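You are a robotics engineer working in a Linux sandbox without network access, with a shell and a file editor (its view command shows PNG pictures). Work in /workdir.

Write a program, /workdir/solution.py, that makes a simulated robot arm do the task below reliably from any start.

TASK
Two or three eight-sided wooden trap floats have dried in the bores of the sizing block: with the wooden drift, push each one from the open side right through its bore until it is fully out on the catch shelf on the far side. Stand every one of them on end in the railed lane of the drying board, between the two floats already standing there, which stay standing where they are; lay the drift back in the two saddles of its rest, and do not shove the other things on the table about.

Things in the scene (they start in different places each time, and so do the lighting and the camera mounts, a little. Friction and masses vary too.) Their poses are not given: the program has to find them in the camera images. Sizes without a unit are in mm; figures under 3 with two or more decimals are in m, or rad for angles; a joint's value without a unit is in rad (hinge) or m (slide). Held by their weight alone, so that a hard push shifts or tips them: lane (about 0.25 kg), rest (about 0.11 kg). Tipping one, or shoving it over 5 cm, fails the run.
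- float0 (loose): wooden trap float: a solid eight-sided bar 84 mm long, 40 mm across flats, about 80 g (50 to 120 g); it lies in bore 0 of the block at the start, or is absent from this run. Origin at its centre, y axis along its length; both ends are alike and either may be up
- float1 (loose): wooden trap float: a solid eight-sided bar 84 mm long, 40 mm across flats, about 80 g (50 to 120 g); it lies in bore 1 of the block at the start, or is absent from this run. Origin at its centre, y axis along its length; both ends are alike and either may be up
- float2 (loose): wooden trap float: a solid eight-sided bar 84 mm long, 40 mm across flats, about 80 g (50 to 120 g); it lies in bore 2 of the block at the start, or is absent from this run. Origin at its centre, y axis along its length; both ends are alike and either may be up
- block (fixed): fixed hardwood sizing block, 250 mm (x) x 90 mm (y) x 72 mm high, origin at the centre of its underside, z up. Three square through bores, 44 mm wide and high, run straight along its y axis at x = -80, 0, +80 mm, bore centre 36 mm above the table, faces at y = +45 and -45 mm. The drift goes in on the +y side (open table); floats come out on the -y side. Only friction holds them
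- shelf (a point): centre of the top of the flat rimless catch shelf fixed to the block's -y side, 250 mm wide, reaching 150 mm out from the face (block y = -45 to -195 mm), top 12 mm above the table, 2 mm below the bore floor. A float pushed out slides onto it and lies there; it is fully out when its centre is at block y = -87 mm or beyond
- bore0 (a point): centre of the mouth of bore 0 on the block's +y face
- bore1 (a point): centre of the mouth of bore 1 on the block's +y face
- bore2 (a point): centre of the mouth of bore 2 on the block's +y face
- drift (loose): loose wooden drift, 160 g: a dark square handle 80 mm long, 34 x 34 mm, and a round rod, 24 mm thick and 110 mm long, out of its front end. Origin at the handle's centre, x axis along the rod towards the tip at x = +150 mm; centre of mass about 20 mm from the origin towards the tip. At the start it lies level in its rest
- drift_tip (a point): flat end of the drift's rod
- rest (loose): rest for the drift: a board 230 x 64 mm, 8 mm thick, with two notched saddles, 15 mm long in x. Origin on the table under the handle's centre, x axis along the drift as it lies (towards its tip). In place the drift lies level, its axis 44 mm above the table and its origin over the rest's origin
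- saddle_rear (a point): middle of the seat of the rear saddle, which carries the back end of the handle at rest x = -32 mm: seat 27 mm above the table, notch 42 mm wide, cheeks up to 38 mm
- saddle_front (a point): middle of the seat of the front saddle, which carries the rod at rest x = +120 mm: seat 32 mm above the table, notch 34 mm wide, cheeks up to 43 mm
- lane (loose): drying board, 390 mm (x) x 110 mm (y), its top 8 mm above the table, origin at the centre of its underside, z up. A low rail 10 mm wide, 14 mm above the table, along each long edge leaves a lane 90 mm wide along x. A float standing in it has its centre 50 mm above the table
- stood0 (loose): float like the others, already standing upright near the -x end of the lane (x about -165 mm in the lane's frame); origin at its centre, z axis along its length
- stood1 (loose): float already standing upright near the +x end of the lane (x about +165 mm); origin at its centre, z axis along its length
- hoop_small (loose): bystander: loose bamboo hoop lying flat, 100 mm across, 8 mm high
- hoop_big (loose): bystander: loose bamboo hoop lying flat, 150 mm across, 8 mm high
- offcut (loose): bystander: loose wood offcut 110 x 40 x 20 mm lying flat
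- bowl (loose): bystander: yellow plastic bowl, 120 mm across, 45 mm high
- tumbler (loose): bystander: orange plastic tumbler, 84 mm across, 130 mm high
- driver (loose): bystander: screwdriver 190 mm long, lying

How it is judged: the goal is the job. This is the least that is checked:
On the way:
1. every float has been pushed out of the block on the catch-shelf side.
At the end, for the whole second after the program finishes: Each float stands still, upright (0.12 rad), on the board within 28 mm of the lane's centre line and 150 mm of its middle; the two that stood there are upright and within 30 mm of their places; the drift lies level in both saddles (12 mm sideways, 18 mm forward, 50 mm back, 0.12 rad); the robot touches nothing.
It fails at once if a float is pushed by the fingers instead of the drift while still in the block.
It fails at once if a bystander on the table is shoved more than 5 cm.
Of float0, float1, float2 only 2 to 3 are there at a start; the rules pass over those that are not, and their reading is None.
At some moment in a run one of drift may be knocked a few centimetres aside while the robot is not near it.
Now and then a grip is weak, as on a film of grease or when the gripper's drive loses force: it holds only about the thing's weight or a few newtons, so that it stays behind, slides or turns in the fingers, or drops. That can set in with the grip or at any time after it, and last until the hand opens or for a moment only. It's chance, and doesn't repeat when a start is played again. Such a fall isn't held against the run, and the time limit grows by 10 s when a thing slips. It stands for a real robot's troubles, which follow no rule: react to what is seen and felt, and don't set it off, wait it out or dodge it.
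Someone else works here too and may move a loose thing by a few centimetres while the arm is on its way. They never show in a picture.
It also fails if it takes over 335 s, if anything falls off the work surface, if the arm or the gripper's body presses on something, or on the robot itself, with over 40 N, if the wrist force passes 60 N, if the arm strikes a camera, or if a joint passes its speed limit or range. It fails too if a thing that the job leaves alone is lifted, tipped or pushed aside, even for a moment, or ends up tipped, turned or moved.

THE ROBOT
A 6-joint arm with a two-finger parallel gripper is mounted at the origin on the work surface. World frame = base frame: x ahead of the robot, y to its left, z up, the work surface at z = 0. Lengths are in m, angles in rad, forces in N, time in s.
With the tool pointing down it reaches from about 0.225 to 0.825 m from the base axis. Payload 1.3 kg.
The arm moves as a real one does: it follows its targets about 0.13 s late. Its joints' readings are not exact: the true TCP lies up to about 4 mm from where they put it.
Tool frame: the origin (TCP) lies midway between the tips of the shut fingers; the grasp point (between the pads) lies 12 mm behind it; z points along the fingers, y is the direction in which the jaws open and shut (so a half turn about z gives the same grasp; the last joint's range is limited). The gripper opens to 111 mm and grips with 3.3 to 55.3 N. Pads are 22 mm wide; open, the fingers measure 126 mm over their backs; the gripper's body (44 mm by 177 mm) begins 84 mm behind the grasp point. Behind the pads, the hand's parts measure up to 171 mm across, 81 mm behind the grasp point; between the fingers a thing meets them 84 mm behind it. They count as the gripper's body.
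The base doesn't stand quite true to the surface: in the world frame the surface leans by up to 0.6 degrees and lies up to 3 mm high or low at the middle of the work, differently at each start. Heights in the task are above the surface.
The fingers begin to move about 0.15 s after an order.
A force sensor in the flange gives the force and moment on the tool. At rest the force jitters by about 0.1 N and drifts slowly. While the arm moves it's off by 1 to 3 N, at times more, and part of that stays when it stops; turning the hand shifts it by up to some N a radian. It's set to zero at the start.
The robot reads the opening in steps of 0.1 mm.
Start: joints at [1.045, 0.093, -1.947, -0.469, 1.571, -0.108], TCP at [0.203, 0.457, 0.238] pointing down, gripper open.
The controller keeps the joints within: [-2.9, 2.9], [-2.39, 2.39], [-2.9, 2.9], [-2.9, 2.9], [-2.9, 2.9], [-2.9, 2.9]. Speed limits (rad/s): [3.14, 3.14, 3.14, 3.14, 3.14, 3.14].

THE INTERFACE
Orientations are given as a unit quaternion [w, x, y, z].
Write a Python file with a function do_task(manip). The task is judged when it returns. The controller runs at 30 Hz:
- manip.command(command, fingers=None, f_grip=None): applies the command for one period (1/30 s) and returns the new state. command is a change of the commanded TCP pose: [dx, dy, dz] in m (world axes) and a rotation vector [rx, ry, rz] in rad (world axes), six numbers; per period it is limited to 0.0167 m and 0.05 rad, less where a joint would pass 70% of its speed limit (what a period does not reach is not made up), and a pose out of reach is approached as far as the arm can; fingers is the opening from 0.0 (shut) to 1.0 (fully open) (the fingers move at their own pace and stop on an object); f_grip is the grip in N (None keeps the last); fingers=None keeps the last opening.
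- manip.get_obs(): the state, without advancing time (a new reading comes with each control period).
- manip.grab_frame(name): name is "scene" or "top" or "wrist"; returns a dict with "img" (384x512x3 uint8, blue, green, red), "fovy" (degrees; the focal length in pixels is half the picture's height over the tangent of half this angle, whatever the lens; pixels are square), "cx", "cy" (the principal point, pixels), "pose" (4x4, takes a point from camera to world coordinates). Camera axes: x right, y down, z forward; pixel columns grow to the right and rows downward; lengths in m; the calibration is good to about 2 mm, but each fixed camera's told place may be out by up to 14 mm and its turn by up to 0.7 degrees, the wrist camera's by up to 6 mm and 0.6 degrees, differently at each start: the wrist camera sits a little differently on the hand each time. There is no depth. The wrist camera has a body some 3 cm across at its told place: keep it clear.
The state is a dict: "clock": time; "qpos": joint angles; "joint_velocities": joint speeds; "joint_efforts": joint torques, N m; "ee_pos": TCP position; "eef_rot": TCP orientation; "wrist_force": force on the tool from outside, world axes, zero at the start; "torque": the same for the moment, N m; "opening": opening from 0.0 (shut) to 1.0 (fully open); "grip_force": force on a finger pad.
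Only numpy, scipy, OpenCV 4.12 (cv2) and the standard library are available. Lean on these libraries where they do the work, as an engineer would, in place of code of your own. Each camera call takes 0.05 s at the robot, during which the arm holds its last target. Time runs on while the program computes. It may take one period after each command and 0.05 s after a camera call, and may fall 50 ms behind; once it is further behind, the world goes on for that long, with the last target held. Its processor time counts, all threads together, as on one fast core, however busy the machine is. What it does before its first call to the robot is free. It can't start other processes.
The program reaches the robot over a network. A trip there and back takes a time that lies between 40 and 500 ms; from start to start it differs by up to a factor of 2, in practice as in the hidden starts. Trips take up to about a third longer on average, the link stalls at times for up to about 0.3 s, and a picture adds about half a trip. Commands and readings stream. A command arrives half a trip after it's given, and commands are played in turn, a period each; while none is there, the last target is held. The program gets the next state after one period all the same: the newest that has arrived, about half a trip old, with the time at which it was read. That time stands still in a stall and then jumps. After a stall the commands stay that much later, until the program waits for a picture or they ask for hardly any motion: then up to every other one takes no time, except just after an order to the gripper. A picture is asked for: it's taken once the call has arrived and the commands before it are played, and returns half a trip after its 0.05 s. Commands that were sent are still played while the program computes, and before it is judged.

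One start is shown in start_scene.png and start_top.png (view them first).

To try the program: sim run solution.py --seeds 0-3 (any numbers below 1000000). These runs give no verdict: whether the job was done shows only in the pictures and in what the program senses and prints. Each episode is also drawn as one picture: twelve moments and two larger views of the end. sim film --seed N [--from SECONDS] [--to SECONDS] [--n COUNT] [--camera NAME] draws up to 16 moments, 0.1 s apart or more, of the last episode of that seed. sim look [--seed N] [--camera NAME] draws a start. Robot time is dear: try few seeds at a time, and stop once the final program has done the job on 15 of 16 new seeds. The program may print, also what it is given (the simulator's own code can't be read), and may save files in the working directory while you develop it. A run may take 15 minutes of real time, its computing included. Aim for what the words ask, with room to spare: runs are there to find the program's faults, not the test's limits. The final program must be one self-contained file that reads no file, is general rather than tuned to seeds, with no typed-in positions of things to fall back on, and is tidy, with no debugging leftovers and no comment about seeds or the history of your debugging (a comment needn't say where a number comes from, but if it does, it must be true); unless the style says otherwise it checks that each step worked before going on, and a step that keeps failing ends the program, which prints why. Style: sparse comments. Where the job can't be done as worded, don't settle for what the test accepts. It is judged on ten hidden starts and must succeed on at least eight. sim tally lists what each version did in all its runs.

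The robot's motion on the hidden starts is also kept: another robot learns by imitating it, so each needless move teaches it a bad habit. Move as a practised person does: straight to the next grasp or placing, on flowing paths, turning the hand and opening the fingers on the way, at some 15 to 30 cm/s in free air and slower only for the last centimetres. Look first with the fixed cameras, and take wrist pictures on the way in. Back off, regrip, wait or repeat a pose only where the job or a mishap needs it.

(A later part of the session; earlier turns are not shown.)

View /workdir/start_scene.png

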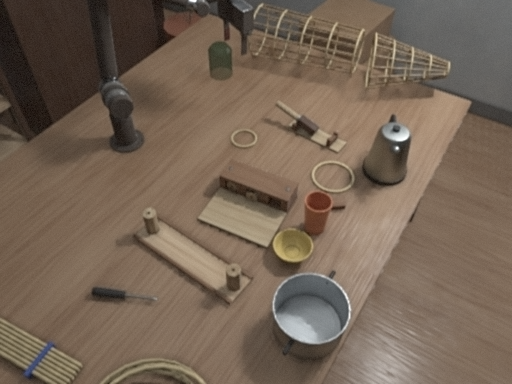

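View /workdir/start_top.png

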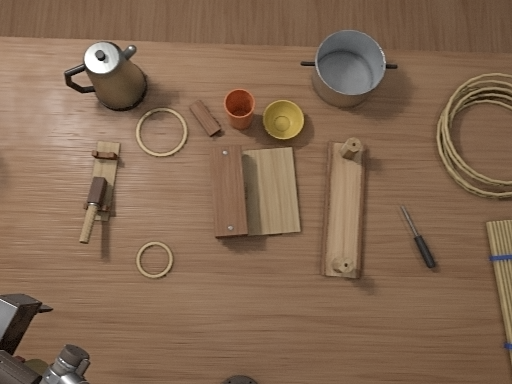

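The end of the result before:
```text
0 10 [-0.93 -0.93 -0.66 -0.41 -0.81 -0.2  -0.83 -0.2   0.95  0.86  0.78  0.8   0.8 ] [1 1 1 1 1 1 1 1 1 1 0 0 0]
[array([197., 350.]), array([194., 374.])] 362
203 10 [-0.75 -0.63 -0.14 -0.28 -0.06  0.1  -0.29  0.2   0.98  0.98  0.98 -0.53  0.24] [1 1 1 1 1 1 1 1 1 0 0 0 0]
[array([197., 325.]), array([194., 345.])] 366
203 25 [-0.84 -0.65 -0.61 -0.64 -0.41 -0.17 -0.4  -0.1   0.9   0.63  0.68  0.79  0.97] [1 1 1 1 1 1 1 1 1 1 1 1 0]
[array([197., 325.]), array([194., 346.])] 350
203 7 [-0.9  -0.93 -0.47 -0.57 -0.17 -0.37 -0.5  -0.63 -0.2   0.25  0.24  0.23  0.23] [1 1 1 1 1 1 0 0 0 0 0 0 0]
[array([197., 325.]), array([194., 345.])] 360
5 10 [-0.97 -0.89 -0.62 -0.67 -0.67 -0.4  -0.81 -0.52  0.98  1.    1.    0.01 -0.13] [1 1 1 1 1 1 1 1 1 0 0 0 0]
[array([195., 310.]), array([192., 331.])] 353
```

```bash
cd /workdir && export OMP_NUM_THREADS=1 OPENBLAS_NUM_THREADS=1 && cat > e3.py <<'E'
from ed import sub
sub('a','box((-24, 24), (-90, 90), (-175, -91))','box((-22, 22), (-90, 90), (-175, -95))')
s=open('src/e_task.py').read()
a=s.index('    def held(self'); b=s.index('    # -------- planning')
s=s[:a]+'''    def held(self, name, pictures, can_pivot=True):
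        """Measure how a thing sits in the fingers."""
        world = self.world
        T, pads = world.local[name], at(z=-.012)

        def guesses(angles):
            return [pads @ at(pitch=angle * DEG) @ inv(pads) @ T @ at(x) for angle in angles for x in (-.01, .01)]

        world.loosen(name, in_fingers(1, .4))
        near, doubt = (guesses((0, -12, 12)), in_fingers(6, 4)) if can_pivot else (guesses([0]), in_fingers(6, .3))
        return (world.choose(name, world.shape[name], near, doubt, pictures, .42, "hand", keep=.09)
                or world.choose(name, world.shape[name], guesses(range(-75, 76, 15)), in_fingers(8, 7), pictures, .45, "hand"))

'''+s[b:]
open('src/e_task.py','w').write(s)
sub('e','(opening / 2, opening / 2 + .007), np','np.linspace(HANDLE_WIDTH / 2, opening / 2 + .007, 4), np')
sub('e','cost += 300 * max(.004 - room, 0)','cost += 300 * max(.004 - room, 0) + 30 * max(.012 - room, 0)')
sub('e','''    def pick(self, name, plan, view, force, thickness, needless):''','''    def pick(self, name, plan, view, cameras, force, thickness, needless):''')
sub('e','''            pictures = self.look("wrist")
            self.track_around''','''            pictures = self.look(*cameras)
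            self.track_around''')
sub('e','''            above = shifted(hand, .04 * Z)
            self.move(*self.route(above, above[2, 3] + .02), holding=.015)
''','''            above = shifted(hand, .04 * Z)
            legs = self.lift(above[2, 3] + .02)
            self.move(*legs, *self.route(above, above[2, 3] + .02, legs[-1][0]), holding=.015)
''')
s=open('src/e_task.py').read()
a=s.index('    def drift_grasp(self'); b=s.index('    def withdraw')
s=s[:a]+'''    def seat(self):
        """The drift's pose in its rest, a little to the back, where the rear saddle has more to carry."""
        return self.world.pose("rest") @ at(-.005, 0, DRIFT_HEIGHT)

    def drift_grasp(self):
        def usable(hand):
            grip = inv(drift) @ hand
            return (self.clearance(self.seat() @ grip, OPENING, "drift") > .002
                    and all(self.joints(self.bore_pose(x, STANDOFF) @ grip) is not None for x in self.bores.values()))

        drift = max((self.world.pose("drift") @ at(roll=k * np.pi / 2) for k in range(4)), key=lambda T: T[2, 2])
        options = [(drift @ at(x, 0, -depth, yaw=yaw) @ DOWN, opening,
                    20 * abs(x - .007) + 60 * (.009 - depth) + .2 * (yaw == 0) + .3 * (opening < OPENING))
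                   for x, depth, yaw, opening in product(np.arange(-2, 3) * .009 + .007, (.009, .002), (np.pi, 0), (OPENING, .048))]
        return self.cheapest(options, "drift", usable=usable)

    @staticmethod
    def drift_view(grasp):
        return grasp @ at(-.03, 0, -.115)

    def fetch_drift(self):
        if not self.holds("drift"):
            cameras = ("wrist",) if self.bores else ("scene", "wrist")
            return self.pick("drift", self.drift_grasp, self.drift_view, cameras, DRIFT_GRIP, HANDLE_WIDTH,
                             lambda: not self.bores and self.drift_in_place())

'''+s[b:]
a=s.index('    def drift_sits_well'); b=s.index('    def push_all')
s=s[:a]+'''    def drift_sits_well(self, pictures, can_pivot=True):
        if abs(self.arm.width - HANDLE_WIDTH) > .004 or not self.held("drift", pictures, can_pivot):
            return False
        x, _, z = inv(self.world.local["drift"])[:3, 3]
        return -.02 < x < .03 and z < .005 and abs(self.world.local["drift"][2, 0]) < np.sin(6 * DEG)

'''+s[b:]
a=s.index('        def hand(lift):'); b=s.index('    def drift_in_place')
s=s[:a]+'''        if not self.carry_drift(shifted(self.hand_for("drift", self.seat()), .04 * Z)):
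            return self.drift_slipped("the drift dropped or met something")
        pictures = self.look("scene", "wrist")
        if not self.drift_sits_well(pictures):
            return self.drift_slipped("the drift has slipped")
        if not self.track("rest", pictures, .42):
            self.find("rest")
            return "the rest had been moved"
        if not self.lower(self.hand_for("drift", self.seat()), HANDLE_WIDTH - .004):
            return self.drift_slipped("it did not go down into the saddles")
        self.let_go("drift", OPENING, spread(2, 1))
        self.move((self.arm.goal @ at(z=-.012), SLOW), (self.arm.goal @ at(z=-.04), BRISK), (self.drift_view(self.arm.goal), FAST))
        pictures = self.look("scene", "wrist")
        self.track("rest", pictures, .45)
        if not self.track("drift", pictures, .45):
            self.find("drift")
        return None if self.drift_in_place() else "it does not lie in both saddles"

'''+s[b:]
open('src/e_task.py','w').write(s)
sub('e','''        pictures = self.look("wrist")
        if not self.drift_sits_well(pictures):
            return self.drift_slipped("the drift has slipped")
        for name''','''        if not self.drift_sits_well(self.look("scene", "wrist")):
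            return self.drift_slipped("the drift has slipped")
        for name''')
sub('e','''            if not self.drift_sits_well(pictures):
                return self.drift_slipped("the drift slid''','''            if not self.drift_sits_well(pictures, can_pivot=False):
                return self.drift_slipped("the drift slid''')
sub('e','''        if shape is DRIFT and close(T, world.local["rest"] @ at(z=DRIFT_HEIGHT), .04, 25):
            guesses.append(world.local["rest"] @ at(z=DRIFT_HEIGHT))
''','''        if shape is DRIFT and close(world.pose(name), self.seat(), .04, 25):
            guesses.append(inv(world.pose("table")) @ self.seat())
''')
sub('e','''        T = self.world.relative("drift", "rest")
        seated = (np.abs(T[:3, 3] - [-.005, 0, DRIFT_HEIGHT]) < [.015, .007, .005]).all() and T[0, 0] > np.cos(4 * DEG)
''','''        T = inv(self.seat()) @ self.world.pose("drift")
        seated = (np.abs(T[:3, 3]) < [.015, .007, .005]).all() and T[0, 0] > np.cos(4 * DEG)
''')
sub('e','''lambda T: shifted(T @ at(z=-.06), .035 * Z), FLOAT_GRIP,
                            2 * FLOAT_RADIUS, lambda''','''lambda T: shifted(T @ at(z=-.06), .035 * Z), ("wrist",),
                            FLOAT_GRIP, 2 * FLOAT_RADIUS, lambda''')
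sub('e','self.held(name, pictures[1:])','self.held(name, pictures)')
E
python3 e3.py; python3 t8.py drift 0,5,8,202,203 | cut -c1-10,54-; cat t4.py rp.py | head -60
```

```text
0 [4] w pr 6   -1   35 |y 180 p 16 r  0) new (   6   -1   35 |y 180 p 16 r  0) 0.94 0.23s
0 [10] w p -2   -1   44 |y  -0 p  0 r  1) new (   2   -1   37 |y   0 p  9 r  2) 0.91 0.23s
0 [17, 18]d (  -0   -1   44 |y  -0 p  0 r  0) new (   0   -1   44 |y  -0 p  0 r  0) 0.86 0.21s
5 [4] w pr22    1   31 |y 180 p 10 r -0) new (  22    1   31 |y 180 p 10 r -0) 1.02 0.21s
5 [10] w p -2    0   44 |y  -0 p  0 r  0) new (  -2    1   44 |y  -0 p  0 r  0) 0.76 0.23s
5 [17, 18]d (  54   -4   33 |y   2 p 11 r  0) new (  54   -4   33 |y   2 p 11 r  0) 0.96 0.27s
5 [19] w p 55   -3   32 |y   1 p 11 r -0) new (  55   -3   32 |y   1 p 11 r -0) 1.00 0.20s
5 [22] w p -2    1   44 |y  -1 p  0 r -0) new (  -2    1   44 |y  -0 p  0 r  0) 0.79 0.24s
5 [23, 24]d (  -3    1   44 |y   0 p  0 r  0) new (  -3    1   44 |y   0 p  0 r  0) 0.78 0.24s
8 [4] w pr20   -1   31 |y 180 p 10 r -1) new (  20   -1   31 |y 180 p  9 r -1) 0.98 0.22s
8 [6] w pr-7  -92   17 |y -72 p -0 r -0) new (  -7  -91   17 |y -72 p -0 r -0) 1.00 0.22s
8 [12] w p -2    1   44 |y  -0 p  0 r  1) new (  -2    1   44 |y  -0 p  0 r  1) 0.83 0.31s
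8 [21, 22]d (   4   18   41 |y  -3 p  3 r  2) new (   4   17   44 |y  -2 p  0 r  0) 0.95 0.32s
8 [23] w p -1    3   44 |y   1 p -0 r  0) new (  -1    3   44 |y   1 p -0 r  0) 0.95 0.25s
8 [24, 25]d (   3    2   44 |y   1 p  0 r  0) new (   2    2   44 |y   1 p  0 r  0) 0.75 0.29s
202 [4] w   14    0   34 |y 180 p 15 r -1) new (  14    0   34 |y 180 p 14 r -1) 0.94 0.23s
202 [10] w(  -3    1   44 |y   0 p  0 r -0) new (  -3    1   44 |y   0 p  0 r -0) 0.79 0.21s
202 [19, 2old ( -36    3   25 |y  -8 p -0 r  0) new ( -36   -2   44 |y   3 p -0 r  0) 0.75 0.36s
202 [21] w( -32   -6   29 |y   1 p  1 r -3) new ( -37   -4   46 |y  -0 p-11 r  0) 0.93 0.28s
202 [22] w( -29   -8   24 |y   3 p  3 r -4) new ( -36   -4   46 |y   0 p-10 r  0) 0.94 0.29s
202 [23] w( -32   -7   30 |y   2 p  1 r -6) new ( -37   -3   46 |y  -0 p-10 r -0) 0.97 0.24s
202 [24] w( -37   -3   46 |y  -0 p-10 r -0) new ( -37   -3   46 |y  -0 p-10 r -0) 0.99 0.33s
202 [27] w(  -3   -1   45 |y   1 p  4 r -2) new (  -3   -1   44 |y   0 p  0 r -1) 0.73 0.20s
202 [28] w(  -2   -1   44 |y   0 p -0 r -4) new (  -2   -1   44 |y   0 p -0 r -1) 0.85 0.24s
202 [29, 3old (  -0   -2   44 |y   1 p  0 r  0) new (   0   -2   44 |y   1 p -0 r  0) 0.67 0.25s
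203 [4] w   18   -1   31 |y 180 p 10 r -0) new (  18   -1   31 |y 180 p 10 r -0) 0.89 0.21s
203 [10] w(  -2    1   44 |y  -0 p  0 r  0) new (  -2    1   44 |y  -0 p  0 r  0) 0.74 0.21s
203 [19, 2old (   9   13   53 |y  -0 p -4 r  0) new (   9   13   52 |y  -0 p -4 r  0) 0.80 0.33s
203 [21] w(   3    4   26 |y   1 p  8 r  1) new (   2    4   44 |y   1 p  0 r  0) 0.90 0.25s
203 [24] w(  15    0   30 |y   0 p  8 r  0) new (  15    0   31 |y   0 p  8 r  0) 0.75 0.28s
203 [25] w(  15    0   30 |y   0 p  8 r -0) new (   8    0   44 |y   0 p  0 r  0) 0.86 0.32s
203 [28] w(   6    0   30 |y   0 p  8 r  0) new (  -2    1   44 |y   0 p  0 r  1) 0.77 0.24s
203 [29] w(   6    0   30 |y   0 p  8 r -1) new (  -1    0   44 |y   0 p  0 r  0) 0.88 0.27s
203 [32] w(  -3    1   44 |y  -0 p  2 r  1) new (  -3    1   44 |y  -0 p  0 r  0) 0.82 0.25s
203 [33, 3old (  -3    5   44 |y  -2 p  0 r  0) new (  -3    5   44 |y  -2 p  0 r  0) 0.66 0.28s
from dbg import *
exec(build('abcde'))
class M:
    def __init__(s,d): s.d=d
    def get_obs(s): return s.d['obs']
    def grab_frame(s,n): return s.d[n]
out=[];o2=[]
for s in range(16):
    d=load(s); t=time.process_time(); j=Job(M(d)); j.survey(); w=j.world
    T=w.relative('drift','rest')
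    print(s,'%.2f'%(time.process_time()-t),T[:3,3]*1e3,np.degrees(np.arcsin(T[2,0])).round(1),np.degrees(heading(T[:3,0])).round(1),w.local['stood0'][:2,3]*1e3,w.local['stood1'][:2,3]*1e3, np.degrees(heading(w.local['rest'][:3,0])).round())
    o2.append(draw(w,j.first['scene'],d['scene']['img'],z=1.7,crop=(80,310,110,390)))
cv2.imwrite('m.png',grid(o2,4))
import sys,io,contextlib
from multiprocessing import Pool
import show
from dbg import *
def one(seed):
    G={}; exec(build('abcde')+open('tail.py').read().replace("f'/workdir/data/r{key}.pkl'","'/workdir/data/runR%s.pkl'"%seed).replace("print('KEY',key); ",""),G)
    log,fr,ev=show.loadrun(seed)
    class M:
        i=0;o=fr[0][2]
        def get_obs(s): return s.o
        def grab_frame(s,n):
            if s.i>4: raise G['Failure']('end')
            k,f,s.o=fr[s.i]; s.i+=1; assert k==n; return f
    G['Arm'].move=lambda s,*a,**k: True
    def stop(s,*a): raise G['Failure']('end')
    G['Arm'].fingers=stop
    b=io.StringIO()
    with contextlib.redirect_stdout(b): G['do_task'](M())
    return str(seed)+' '+b.getvalue().replace('stopped: end','').strip()
if __name__=='__main__':
    for r in Pool(4).map(one,sys.argv[1:]): print(r)
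```

```bash
cd /workdir && export OMP_NUM_THREADS=1 OPENBLAS_NUM_THREADS=1 && cat > t9.py <<'E'
from show import *
log,fr,ev=loadrun(0); pre=[e for e in ev if e[1]=='drift' and e[2][-1]==10][0][6]
j=Job.__new__(Job); w=j.world=world(fr,pre); pics=[Picture(*fr[10])]
f=World.fit; out=[]
def fit(w,n,p,*a,**k):
    q=f(w,n,p,*a,**k); T=w.relative(n,'rest'); print('%.2f %.2f'%(q,w.tone(n,p)),(T[:3,3]*1e3).round(),np.degrees(np.arcsin(T[2,:2])).round(),len(w.edge_pieces(n,p[0])[0]))
    out.append(draw(w,p[0],fr[10][1]['img'],names=[n],z=4,crop=(130,384,190,290))); return q
World.fit=fit; j.track('drift',pics,.45); cv2.imwrite('m.png',grid(out[:5],5))
E
python3 t9.py; python3 t4.py
```

```bash
cd /workdir && export OMP_NUM_THREADS=1 OPENBLAS_NUM_THREADS=1 && python3 t9.py >/dev/null
```

View /workdir/m.png

```text
0.58 0.57 [-3. -1. 46.] [3. 0.] 41
0.48 0.65 [ 0. -1. 44.] [-10.   1.] 36
0.68 0.56 [ 2. -1. 37.] [9. 2.] 36
0.51 0.55 [12. -2. 21.] [7. 2.] 29
0.58 0.57 [-3. -1. 46.] [3. 0.] 41
0.53 0.56 [-1. -1. 44.] [0. 1.] 41
0.55 0.57 [-2. -1. 44.] [ 0. -0.] 41
0 1.23 [ 5.7035 -1.2741 35.4744] 16.3 179.0 [-169.8776  -10.8402] [164.0442  -3.1895] -4.0
1 1.18 [ 9.6481  1.3244 35.0824] 15.5 179.2 [-166.1822    3.7926] [165.7179 -10.9493] -2.0
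2 1.11 [ 5.9606 -0.7006 35.8771] 16.4 179.2 [-159.139   12.296] [162.8633  11.1441] -0.0
3 1.11 [13.2209 -0.2306 34.7845] 14.6 179.5 [-165.8205    2.644 ] [164.526   13.3765] 2.0
4 1.13 [ 3.3128 -0.2374 36.3415] 17.2 179.5 [-163.9437   -1.3718] [164.4986  18.4497] -7.0
5 1.15 [22.2679 13.3408 37.8643] 9.4 172.3 [-169.0572   -8.9727] [166.2774   7.543 ] -4.0
6 1.09 [ 7.366  -0.924  35.4028] 16.0 178.9 [-161.7277  -12.4228] [167.5435  -2.7602] 0.0
7 1.07 [ 8.4451 -0.835  35.7686] 15.5 179.7 [-164.9533   -2.7036] [166.8673   2.4181] -18.0
8 1.03 [20.9486 -1.7542 31.3114] 9.5 179.0 [-164.4963    2.5392] [166.1262   4.343 ] -13.0
9 1.05 [11.021  -1.9686 34.9144] 15.0 179.4 [-160.7802   18.4947] [164.8264   8.6655] -2.0
10 1.11 [ 8.5494 -3.0948 35.4561] 15.7 179.4 [-167.5918   15.4527] [162.1318   9.3839] -7.0
11 1.09 [12.7742 -2.7632 35.1131] 14.8 179.8 [-161.4372  -13.1498] [164.0832  -6.8539] 0.0
12 1.18 [17.2549  0.8061 34.09  ] 13.8 178.7 [-162.9999    4.0513] [169.1937  -3.8059] -9.0
13 1.09 [ 5.0971  1.4257 35.3851] 16.6 179.7 [-162.9557   15.131 ] [166.6138  13.3597] -8.0
14 1.19 [ 8.7702 -2.0136 35.4295] 15.7 179.5 [-165.7542   -0.1949] [161.53    10.2533] -2.0
15 1.20 [ 7.7033  0.9542 35.5193] 15.9 179.0 [-169.7063   -3.219 ] [159.881  -13.1943] -15.0
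```

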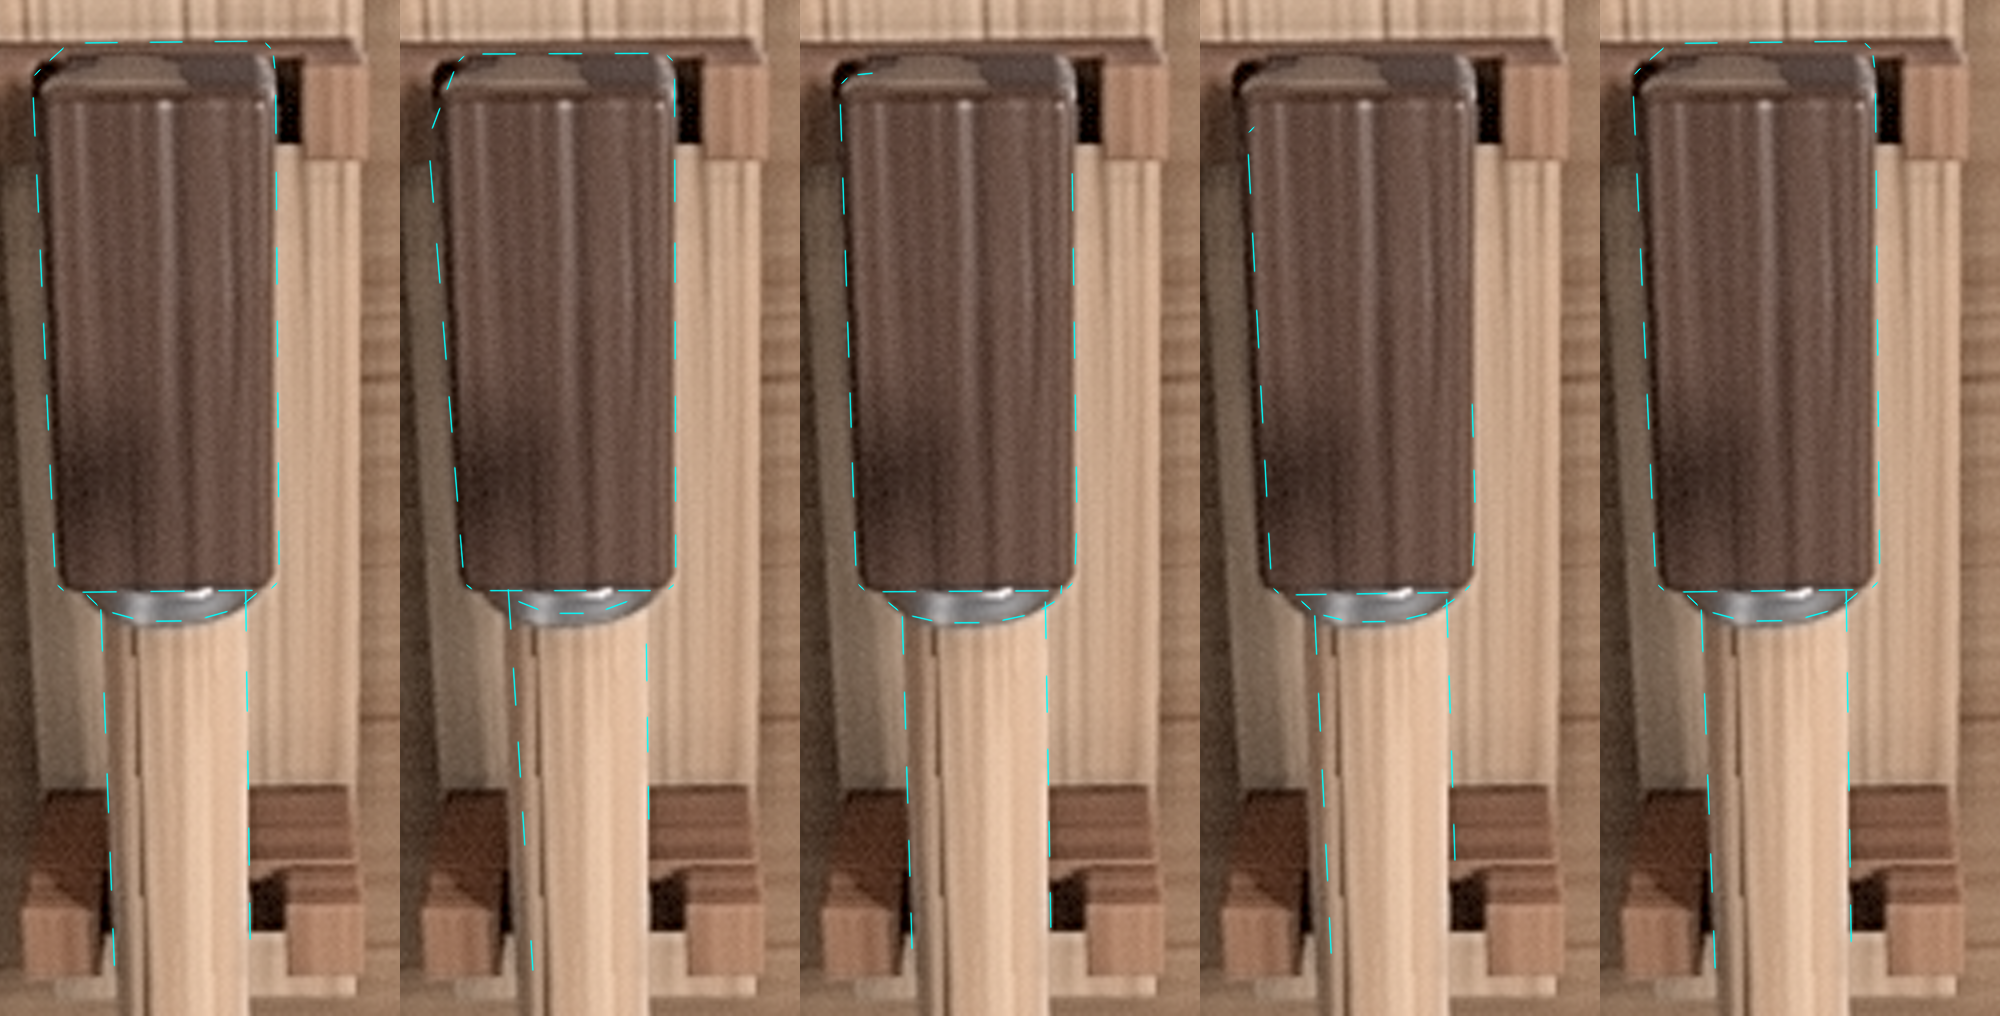

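```bash
cd /workdir && export OMP_NUM_THREADS=1 OPENBLAS_NUM_THREADS=1 && cat > e4.py <<'E'
from ed import sub
sub('b','''                still = self.settled(shape, T) if abs(T[2, 0]) < .9 else None
                if still is None or doubt is SETTLED and close(still, T, .003, 3):
                    lead += LYING_STILL
                elif len(stills) < 8 and not any(close(still, U, .003, 2) for U in stills):
                    stills.append(still)
                    queue.append((still, SETTLED, lead))
''','''                upright = abs(T[2, 0]) > .9
                still = T if upright else self.settled(shape, T)
                if upright or doubt is SETTLED and close(still, T, .003, 3):
                    lead += LYING_STILL
                elif len(stills) < 8 and not any(close(still, U, .003, 2) for U in stills):
                    stills.append(still)
                    queue.append((still, SETTLED, lead))
                lead -= LYING_STILL * (T[2, 3] < still[2, 3] - .004)    # sunk into its support
''')
E
python3 e4.py; python3 t8.py drift 0,203 | cut -c1-10,54-; unset OMP_NUM_THREADS; python3 go.py 204-207
```

```text
0 [4] w pr 6   -1   35 |y 180 p 16 r  0) new (   6   -1   35 |y 180 p 16 r  0) 0.94 0.25s
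0 [10] w p -2   -1   44 |y  -0 p  0 r  1) new (  -1   -1   44 |y  -0 p  0 r  1) 0.75 0.30s
0 [17, 18]d (  -0   -1   44 |y  -0 p  0 r  0) new (   0   -1   44 |y  -0 p  0 r  0) 0.86 0.23s
203 [4] w   18   -1   31 |y 180 p 10 r -0) new (  18   -1   31 |y 180 p 10 r -0) 0.89 0.20s
203 [10] w(  -2    1   44 |y  -0 p  0 r  0) new (  -2    1   44 |y  -0 p  0 r  0) 0.74 0.20s
203 [19, 2old (   9   13   53 |y  -0 p -4 r  0) new (   9   13   52 |y  -0 p -4 r  0) 0.80 0.27s
203 [21] w(   3    4   26 |y   1 p  8 r  1) new (   2    4   44 |y   1 p  0 r  0) 0.90 0.27s
203 [24] w(  15    0   30 |y   0 p  8 r  0) new (  15    0   31 |y   0 p  8 r  0) 0.75 0.27s
203 [25] w(  15    0   30 |y   0 p  8 r -0) new (   8    0   44 |y   0 p  0 r  0) 0.86 0.32s
203 [28] w(   6    0   30 |y   0 p  8 r  0) new (  -2    1   44 |y   0 p  0 r  1) 0.77 0.23s
203 [29] w(   6    0   30 |y   0 p  8 r -1) new (  -1    0   44 |y   0 p  0 r  0) 0.88 0.23s
203 [32] w(  -3    1   44 |y  -0 p  2 r  1) new (  -3    1   44 |y  -0 p  0 r  0) 0.82 0.20s
203 [33, 3old (  -3    5   44 |y  -2 p  0 r  0) new (  -3    5   44 |y  -2 p  0 r  0) 0.66 0.26s
seed 204: ran (40.03 s, 2.68 s of it while the program computed)
  peaks (forces smoothed over 0.04 s; joint_speed as a share of its limit): {'wrist_N': 3.55, 'joint_speed': 0.48}
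  printed:
    KEY 31796501
    DONE
    end drift [-2.1 -1.5 44.1] [ 1.     0.022 -0.001] floats [[38.0, 2.0, 50.0], [-37.0, 2.0, 50.0]]
seed 205: ran (52.58 s, 3.39 s of it while the program computed)
  peaks (forces smoothed over 0.04 s; joint_speed as a share of its limit): {'wrist_N': 5.02, 'joint_speed': 0.48}
  printed:
    KEY 33583117
    DONE
    end drift [-4.4 -1.9 44.1] [1.    0.012 0.002] floats [[75.0, 2.0, 51.0], [0.0, 1.0, 51.0], [-76.0, 1.0, 50.0]]
seed 206: ran (52.93 s, 3.38 s of it while the program computed)
  peaks (forces smoothed over 0.04 s; joint_speed as a share of its limit): {'wrist_N': 3.95, 'joint_speed': 0.55}
  printed:
    KEY 32011978
    DONE
    end drift [-3.   0.2 44.1] [1.    0.014 0.002] floats [[76.0, 3.0, 51.0], [1.0, 2.0, 50.0], [-76.0, 5.0, 50.0]]
seed 207: ran (74.28 s, 5.34 s of it while the program computed)
  peaks (forces smoothed over 0.04 s; joint_speed as a share of its limit): {'wrist_N': 21.14, 'joint_speed': 0.54}; upsets: ['drift knocked at 34.2 s']
  printed:
    KEY 34996102
    push the floats out: the drift dropped or jammed
    stand float0 in the lane: it dropped or met something
    finish the job: the drift has been moved
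    DONE
    end drift [-4.1 -2.3 44. ] [ 1.    -0.005  0.001] floats [[78.0, 3.0, 51.0], [0.0, -1.0, 50.0], [-76.0, 4.0, 50.0]]
seed 204 drawn, picture: /workdir/pics/film_53_204.png
seed 205 drawn, picture: /workdir/pics/film_53_205.png
seed 206 drawn, picture: /workdir/pics/film_53_206.png
seed 207 drawn, picture: /workdir/pics/film_53_207.png
4 run
```

View /workdir/pics/film_53_207.png

```bash
cd /workdir && export OMP_NUM_THREADS=1 OPENBLAS_NUM_THREADS=1 && python3 show.py 207 | cut -c1-230 | tail -n +9
```

View /workdir/m.png

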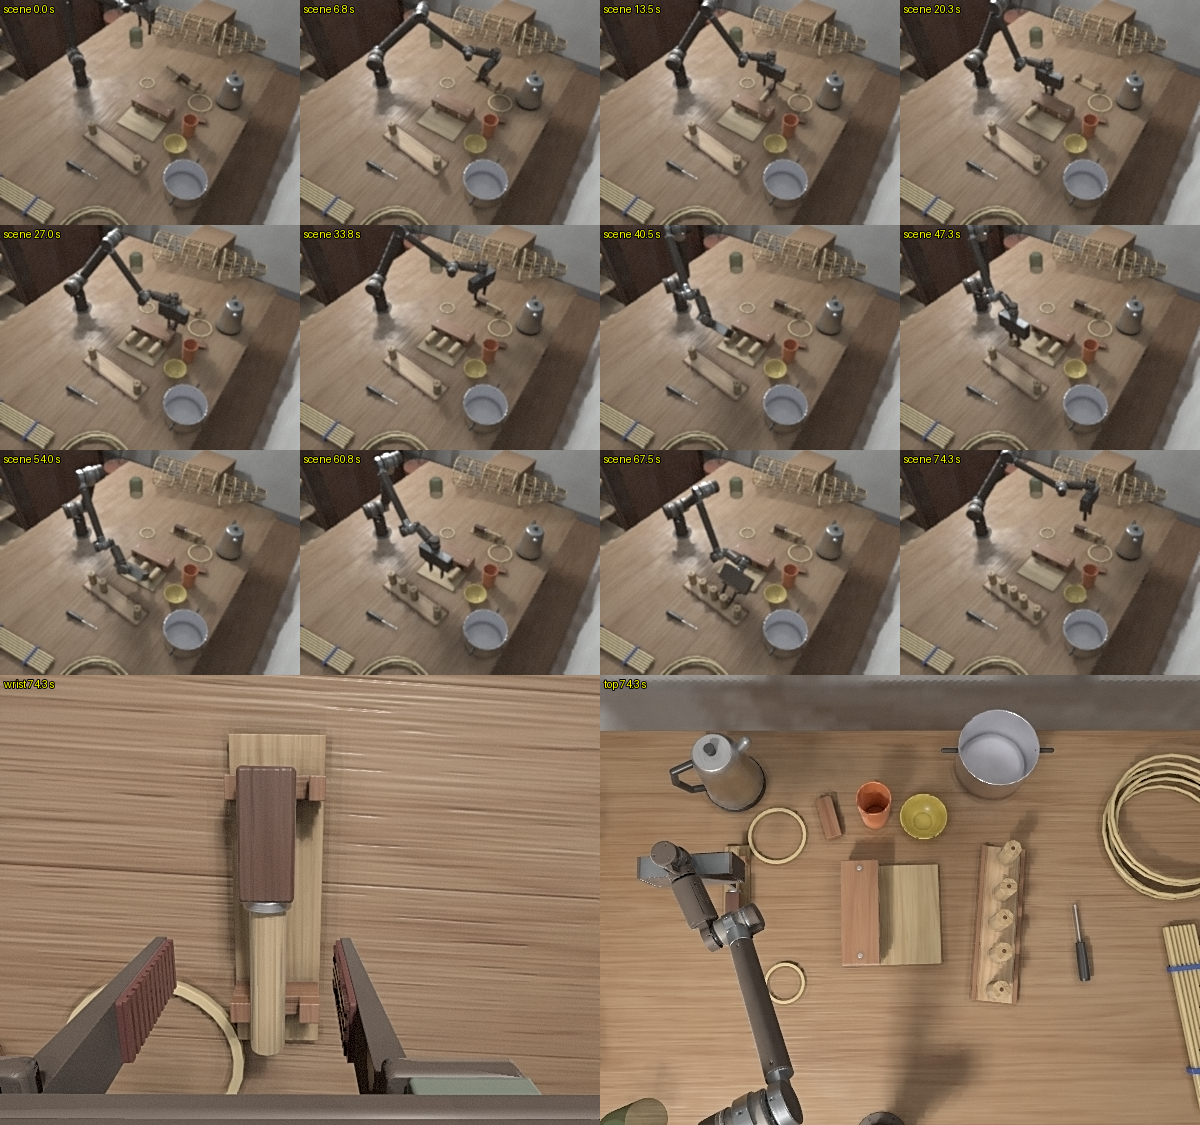

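```text
2.6 block [(3, 'w')] 0.62/-0.14 0.60/-0.14 0.60/-0.03 0.48/-0.11  d=[6.3 5.3 0. ] r=[ 0.  -0.  -0.1] hand [-0.7 -0.1 -0.5] tz -0.1
2.7 rest [(3, 'w')] 0.56/0.14 0.18/0.06 0.19/-0.12 0.17/-0.13  d=[4.4 2.9 0. ] r=[-0.  -0.  -1.3] hand [-0.4 -0.3 -0.3] tz 0.1
4.5 rest [(4, 'w')] 0.69/0.04 0.63/0.24 0.25/-0.10 0.20/-0.02  d=[-1.6  0.8  0. ] r=[ 0.  -0.  -0.3] hand [0.1 0.3 0.2] tz 0.3
4.7 drift [(4, 'w')] 0.60/0.67 0.60/0.67 0.45/0.66 0.55/0.67 0.59/0.67 0.60/0.67  d=[ 1.1  0.3 -0.8] r=[-0.3 -0.2  0.3] hand [ 0.2  0.4 -0.1] tz 0.1
9.0 drift [(5, 's'), (6, 'w')] 0.51/0.42 0.58/0.42 0.44/0.35 0.46/0.38 0.36/0.27 0.54/0.39 0.55/0.39  d=[-2.8  0.1  1.2] r=[ 0.1  0.3 -0. ] hand [-0.3  0.7  0.3] tz 0.2
14.6 rest [(7, 'w')] 0.58/0.01 0.28/0.05 0.22/0.06 0.18/-0.07  d=[ 1.   0.1 -0. ] r=[ 0.  -0.   0.1] hand [-0.2  0.3  0.4] tz 0.3
14.7 drift [(7, 'w')] 0.57/0.83 0.58/0.83 0.46/0.86 0.48/0.84 0.56/0.83 0.55/0.83 0.56/0.83  d=[-3.5  1.1 -0.9] r=[-0.8 -0.   1.7] hand [-0.2  0.3  0.7] tz 0.4
18.3 drift [(8, 's'), (9, 'w')] 0.53/0.37 0.52/0.40 0.53/0.37 0.48/0.33 0.47/0.30 0.49/0.34 0.39/0.20  d=[1.5 0.2 0.6] r=[-0.  -0.   0.1] hand [ 0.1 -0.1  0.2] tz 0.3
20.3 drift [(10, 'w')] 0.69/0.12 0.63/0.13 0.67/0.12  d=[ 0.1  0.1 -0.4] r=[0.  0.1 0.1] hand [ 0.1 -0.1  0.1] tz 0.3
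20.3 block [(10, 'w')] 0.57  d=[ 1.4 -0.5  0. ] r=[-0.   0.   0.1] hand [ 0.4 -1.2  0.8] tz 0.6
23.5 drift [(11, 'w')] 0.67/0.12 0.60/0.13 0.70/0.12  d=[-0.  -0.   0.1] r=[0.1 0.1 0. ] hand [ 0.4 -1.1  0.7] tz 0.6
23.5 block [(11, 'w')] 0.62  d=[-0.8  0.4 -0. ] r=[-0.  -0.  -0.1] hand [-0.1 -0.2  1.2] tz 0.8
26.9 drift [(12, 'w')] 0.62/0.12 0.65/0.12 0.65/0.12  d=[-0.1 -0.2  0.9] r=[ 0.2  0.2 -0.2] hand [-0.1 -0.2  1.1] tz 0.8
26.9 block [(12, 'w')] 0.68  d=[-0.   0.1  0. ] r=[-0. -0.  0.] hand [-0.3 -0.1  0.9] tz 0.8
30.0 drift [(13, 's'), (14, 'w')] 0.61/0.29 0.61/0.28 0.61/0.28 0.58/0.29 0.55/0.29 0.46/0.28 0.48/0.24  d=[-0.3  0.1 -0.3] r=[-0.2  0.4 -0.1] hand [ 0.1 -0.   0.4] tz 0.7
30.1 rest [(13, 's'), (14, 'w')] 0.47/0.08 0.47/0.08 0.17/0.15 0.47/0.08  d=[-0.9 -0.2  0. ] r=[-0.   0.   0.1] hand [-0.2  0.2  0.7] tz 0.8
33.0 rest [(15, 's'), (16, 'w')] 0.53/-0.02 0.53/-0.01 0.24/-0.06 0.22/0.20  d=[-0.2  0.4  0. ] r=[-0.   0.  -0.2] hand [-0.2  0.1  1. ] tz 0.9
33.1 drift [(15, 's'), (16, 'w')] 0.57/0.83 0.55/0.83 0.55/0.84 0.47/0.65 0.56/0.83  d=[ 1.4  0.6 -0.1] r=[-0.2 -0.1  0.1] hand [-0.2  0.1  0.9] tz 0.9
35.5 block [(17, 'w')] 0.63  d=[0.1 0.1 0. ] r=[-0. -0.  0.] hand [-0.6 -0.2  0.4] tz 1.0
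35.5 float1 [(17, 'w')] 0.59/0.53 0.60/0.53 0.54/0.52  d=[-7.2  0.1  0.3] r=[ 1.2 -0.2 -0.4] hand [-0.7 -0.2  0.6] tz 1.0
35.6 float0 [(17, 'w')] 0.51/0.30 0.48/0.21 0.53/0.31 0.60/0.33 0.45/0.30 0.44/0.20  d=[-5.2  1.8  1.6] r=[ 6.1 -0.7 -0.4] hand [-0.7 -0.2  0.6] tz 1.0
40.7 float0 [(18, 't'), (19, 's'), (20, 'w')] 0.25/0.15 0.39/-0.08 0.30/-0.00 0.29/0.18 0.20/0.25 0.15/0.24 0.24/0.02 0.18/-0.01 0.27/0.17 0.27/0.19 FAIL d=[0. 0. 0.] r=[0. 0. 0.] hand [-0.6 -0.1  0.7] tz 1.0
42.7 float0 [(21, 't'), (22, 's')] 0.33/0.27 0.30/0.15 0.30/-0.10 0.31/0.18 0.28/0.10 0.24/0.15 0.34/0.19 0.30/0.18 0.23/0.06 0.36/0.21 0.34/0.28 0.23/0.11 0.38/0.19 0.26/0.14 0.29/0.18 0.25/0.14 0.31/0.20  d=[ 31.2  14.3 -55.7] r
44.2 block [(23, 'w')] 0.60  d=[ 0.1 -0.2 -0. ] r=[ 0. -0. -0.] hand [-0.5 -0.2  1.3] tz 1.3
44.3 float1 [(23, 'w')] 0.58/0.46 0.58/0.46 0.27/0.15 0.37/-0.12 0.57/0.45  d=[ 0.5  0.6 -0.1] r=[ 0.   0.  -0.2] hand [-0.6 -0.2  1.4] tz 1.3
44.4 float0 [(23, 'w')] 0.34/0.18 0.56/0.30 0.25/0.31 0.38/0.17 0.50/0.26 0.53/0.26  d=[ -0.2 -16.    0.1] r=[ -0.6  -0.1 -11.2] hand [-0.6 -0.2  1.6] tz 1.3
48.3 float0 [(24, 's'), (25, 'w')] 0.47/0.06 0.44/0.06 0.50/0.07 0.31/-0.00 0.47/0.07 0.48/0.04 0.42/-0.00  d=[-0.1  0.1 -0.3] r=[-0.1  0.2  0.4] hand [ 2.   0.2 -0.7] tz 1.2
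48.4 lane [(24, 's'), (25, 'w')] 0.62/0.06 0.60/0.05 0.55/0.06 0.56/0.03  d=[ 0.8 -4.8 -0. ] r=[-0.   0.  -0.1] hand [ 0.8  0.4 -0.1] tz 1.1
48.5 stood1 [(24, 's'), (25, 'w')] 0.57/-0.21 0.09/0.13 0.17/0.03 0.61/-0.08  d=[-0.   4.4  1.8] r=[-50.9   0.1   0.3] hand [ 0.9  0.3 -0.1] tz 1.1
51.1 float0 [(26, 'w')] 0.58/0.26 0.58/0.50 0.12/0.03  d=[-0.2  1.7 -0.2] r=[-37.1   0.3   0.3] hand [1.1 0.3 0.2] tz 1.2
52.8 block [(27, 'w')] 0.61  d=[0.1 0.2 0. ] r=[-0. -0.  0.] hand [-0.9 -0.2  0.5] tz 1.2
52.9 float2 [(27, 'w')] 0.60/0.44 0.60/0.44 0.42/0.43 0.44/0.43 0.56/0.44  d=[-6.8 -0.1  0.4] r=[ 1.4 -0.2 -0.7] hand [-0.9 -0.2  0.5] tz 1.2
53.0 float1 [(27, 'w')] 0.59/0.30 0.60/0.30 0.60/0.30 0.53/0.30  d=[-0.6 -0.4  0. ] r=[ 0.2 -0.1  0.1] hand [-0.9 -0.2  0.6] tz 1.2
56.9 float1 [(28, 's'), (29, 'w')] 0.50/0.05 0.51/0.09 0.51/0.09 0.45/0.08 0.47/0.08 0.53/0.08 0.44/0.05  d=[-0.8  0.3 -0.9] r=[-0.4  0.4 -0.2] hand [ 0.3 -0.3  0.4] tz 1.2
57.1 lane [(28, 's'), (29, 'w')] 0.61/0.03 0.51/0.03 0.56/0.08 0.58/-0.01  d=[ 0.1 -0.2 -0. ] r=[-0.   0.   0.1] hand [ 0.6 -0.3  0.2] tz 1.2
57.2 float0 [(28, 's'), (29, 'w')] 0.57/0.34 0.57/0.34 0.28/-0.00 0.10/0.07  d=[-0.2  0.1 -0.5] r=[-3.8  0.2  0. ] hand [ 0.7 -0.4  0.2] tz 1.2
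59.8 float1 [(30, 'w')] 0.64/0.33 0.63/0.48  d=[-0.2 -0.3  2.7] r=[-41.9   0.4   0.1] hand [ 0.8 -0.4  0.3] tz 1.2
61.5 block [(31, 'w')] 0.65  d=[-0.1  0.1  0. ] r=[ 0.  0. -0.] hand [-0.9  0.1  0.9] tz 1.3
61.6 float2 [(31, 'w')] 0.62/0.34 0.63/0.34 0.41/0.06 0.65/0.33 0.59/0.34  d=[ 0.3  0.1 -0.2] r=[-0.6  0.2  0.1] hand [-0.9  0.   1. ] tz 1.3
65.7 float2 [(32, 's'), (33, 'w')] 0.50/0.12 0.51/0.13 0.51/0.13 0.41/0.12 0.45/0.11 0.42/0.10 0.45/0.09  d=[0.5 0.1 0.7] r=[-0.2  0.2  0.1] hand [ 1.5  0.7 -0.4] tz 1.3
65.8 lane [(32, 's'), (33, 'w')] 0.60/0.02 0.59/0.02 0.60/0.02 0.44/0.02  d=[-1.3 -1.   0. ] r=[ 0.  -0.   0.1] hand [ 0.8  0.3 -0.3] tz 1.2
65.8 stood0 [(32, 's'), (33, 'w')] 0.66/0.12 0.66/0.29 0.13/0.00 0.16/0.17  d=[-0.   2.7 -0.8] r=[58.1 -0.  -0.1] hand [ 0.7  0.3 -0.1] tz 1.2
65.9 float1 [(32, 's'), (33, 'w')] 0.61/0.33 0.61/0.33 0.11/-0.04  d=[-0.1  0.3 -1.1] r=[-1.5  0.2  0.1] hand [ 0.7  0.1 -0.1] tz 1.2
68.5 float2 [(34, 'w')] 0.54/0.29 0.57/0.43  d=[-0.1  0.5 -1.8] r=[-41.4   0.4   0.2] hand [0.8 0.1 0.1] tz 1.2
68.8 float0 [(35, 't'), (36, 's')] 0.50/0.23 0.52/0.28  d=[-0.1  1.9 -1.4] r=[-11.7  -0.1  -0.2] hand [0.7 0.1 0.1] tz 1.2
68.9 float1 [(35, 't'), (36, 's')] 0.51/0.22 0.51/0.25  d=[ 0.   1.  -0.4] r=[-0.3 -0.  -0. ] hand [0.6 0.  0.2] tz 1.2
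68.9 float2 [(35, 't'), (36, 's')] 0.58/0.26 0.58/0.27  d=[ 0.   1.2 -1.7] r=[-0.3 -0.1 -0.1] hand [0.1 0.1 0.3] tz 1.2
69.1 drift [(35, 't'), (36, 's')] 0.22/0.23 0.51/0.75 0.46/0.54 0.35/0.22 0.51/0.78 0.41/0.69 0.52/0.78 0.45/0.74 0.36/0.62  d=[  0.  -25.5  -0. ] r=[0.3 0.  6.3] hand [0.1 0.2 0.3] tz 1.2
72.2 rest [(37, 's'), (38, 'w')] 0.25/-0.08 0.50/0.05 0.24/-0.01 0.26/0.03  d=[ -0.6 -22.    0. ] r=[-0.   0.   6.1] hand [-0.6 -0.9  0.6] tz 1.3
72.4 drift [(37, 's'), (38, 'w')] 0.57/0.82 0.56/0.82 0.44/0.68 0.44/0.65 0.56/0.83  d=[-0.9 -1.  -0.1] r=[ 0.2  0.2 -1. ] hand [-0.5 -0.3  0.4] tz 1.2
72.7 float0 [(39, 't'), (40, 's')] 0.51/0.30 0.51/0.29  d=[-0.1  0.1  0. ] r=[-0.3 -0.1 -0.1] hand [-0.5 -0.3  0.3] tz 1.2
72.8 float1 [(39, 't'), (40, 's')] 0.50/0.28 0.51/0.28  d=[-0.   0.2 -0. ] r=[-0.8 -0.  -0. ] hand [-0.5 -0.3  0.3] tz 1.2
72.8 float2 [(39, 't'), (40, 's')] 0.54/0.33 0.58/0.33  d=[-0.1  0.4 -0.4] r=[-0.5 -0.  -0. ] hand [-0.5 -0.3  0.3] tz 1.2
73.0 drift [(39, 't'), (40, 's')] 0.49/0.37 0.45/0.19 0.52/0.20 0.43/0.16 0.45/0.14 0.49/0.36 0.31/0.01 0.32/0.18 0.37/0.22 0.41/0.28  d=[0.1 1.7 0.1] r=[-0.3 -0.2  0.2] hand [-0.5 -0.3  0.3] tz 1.2
```

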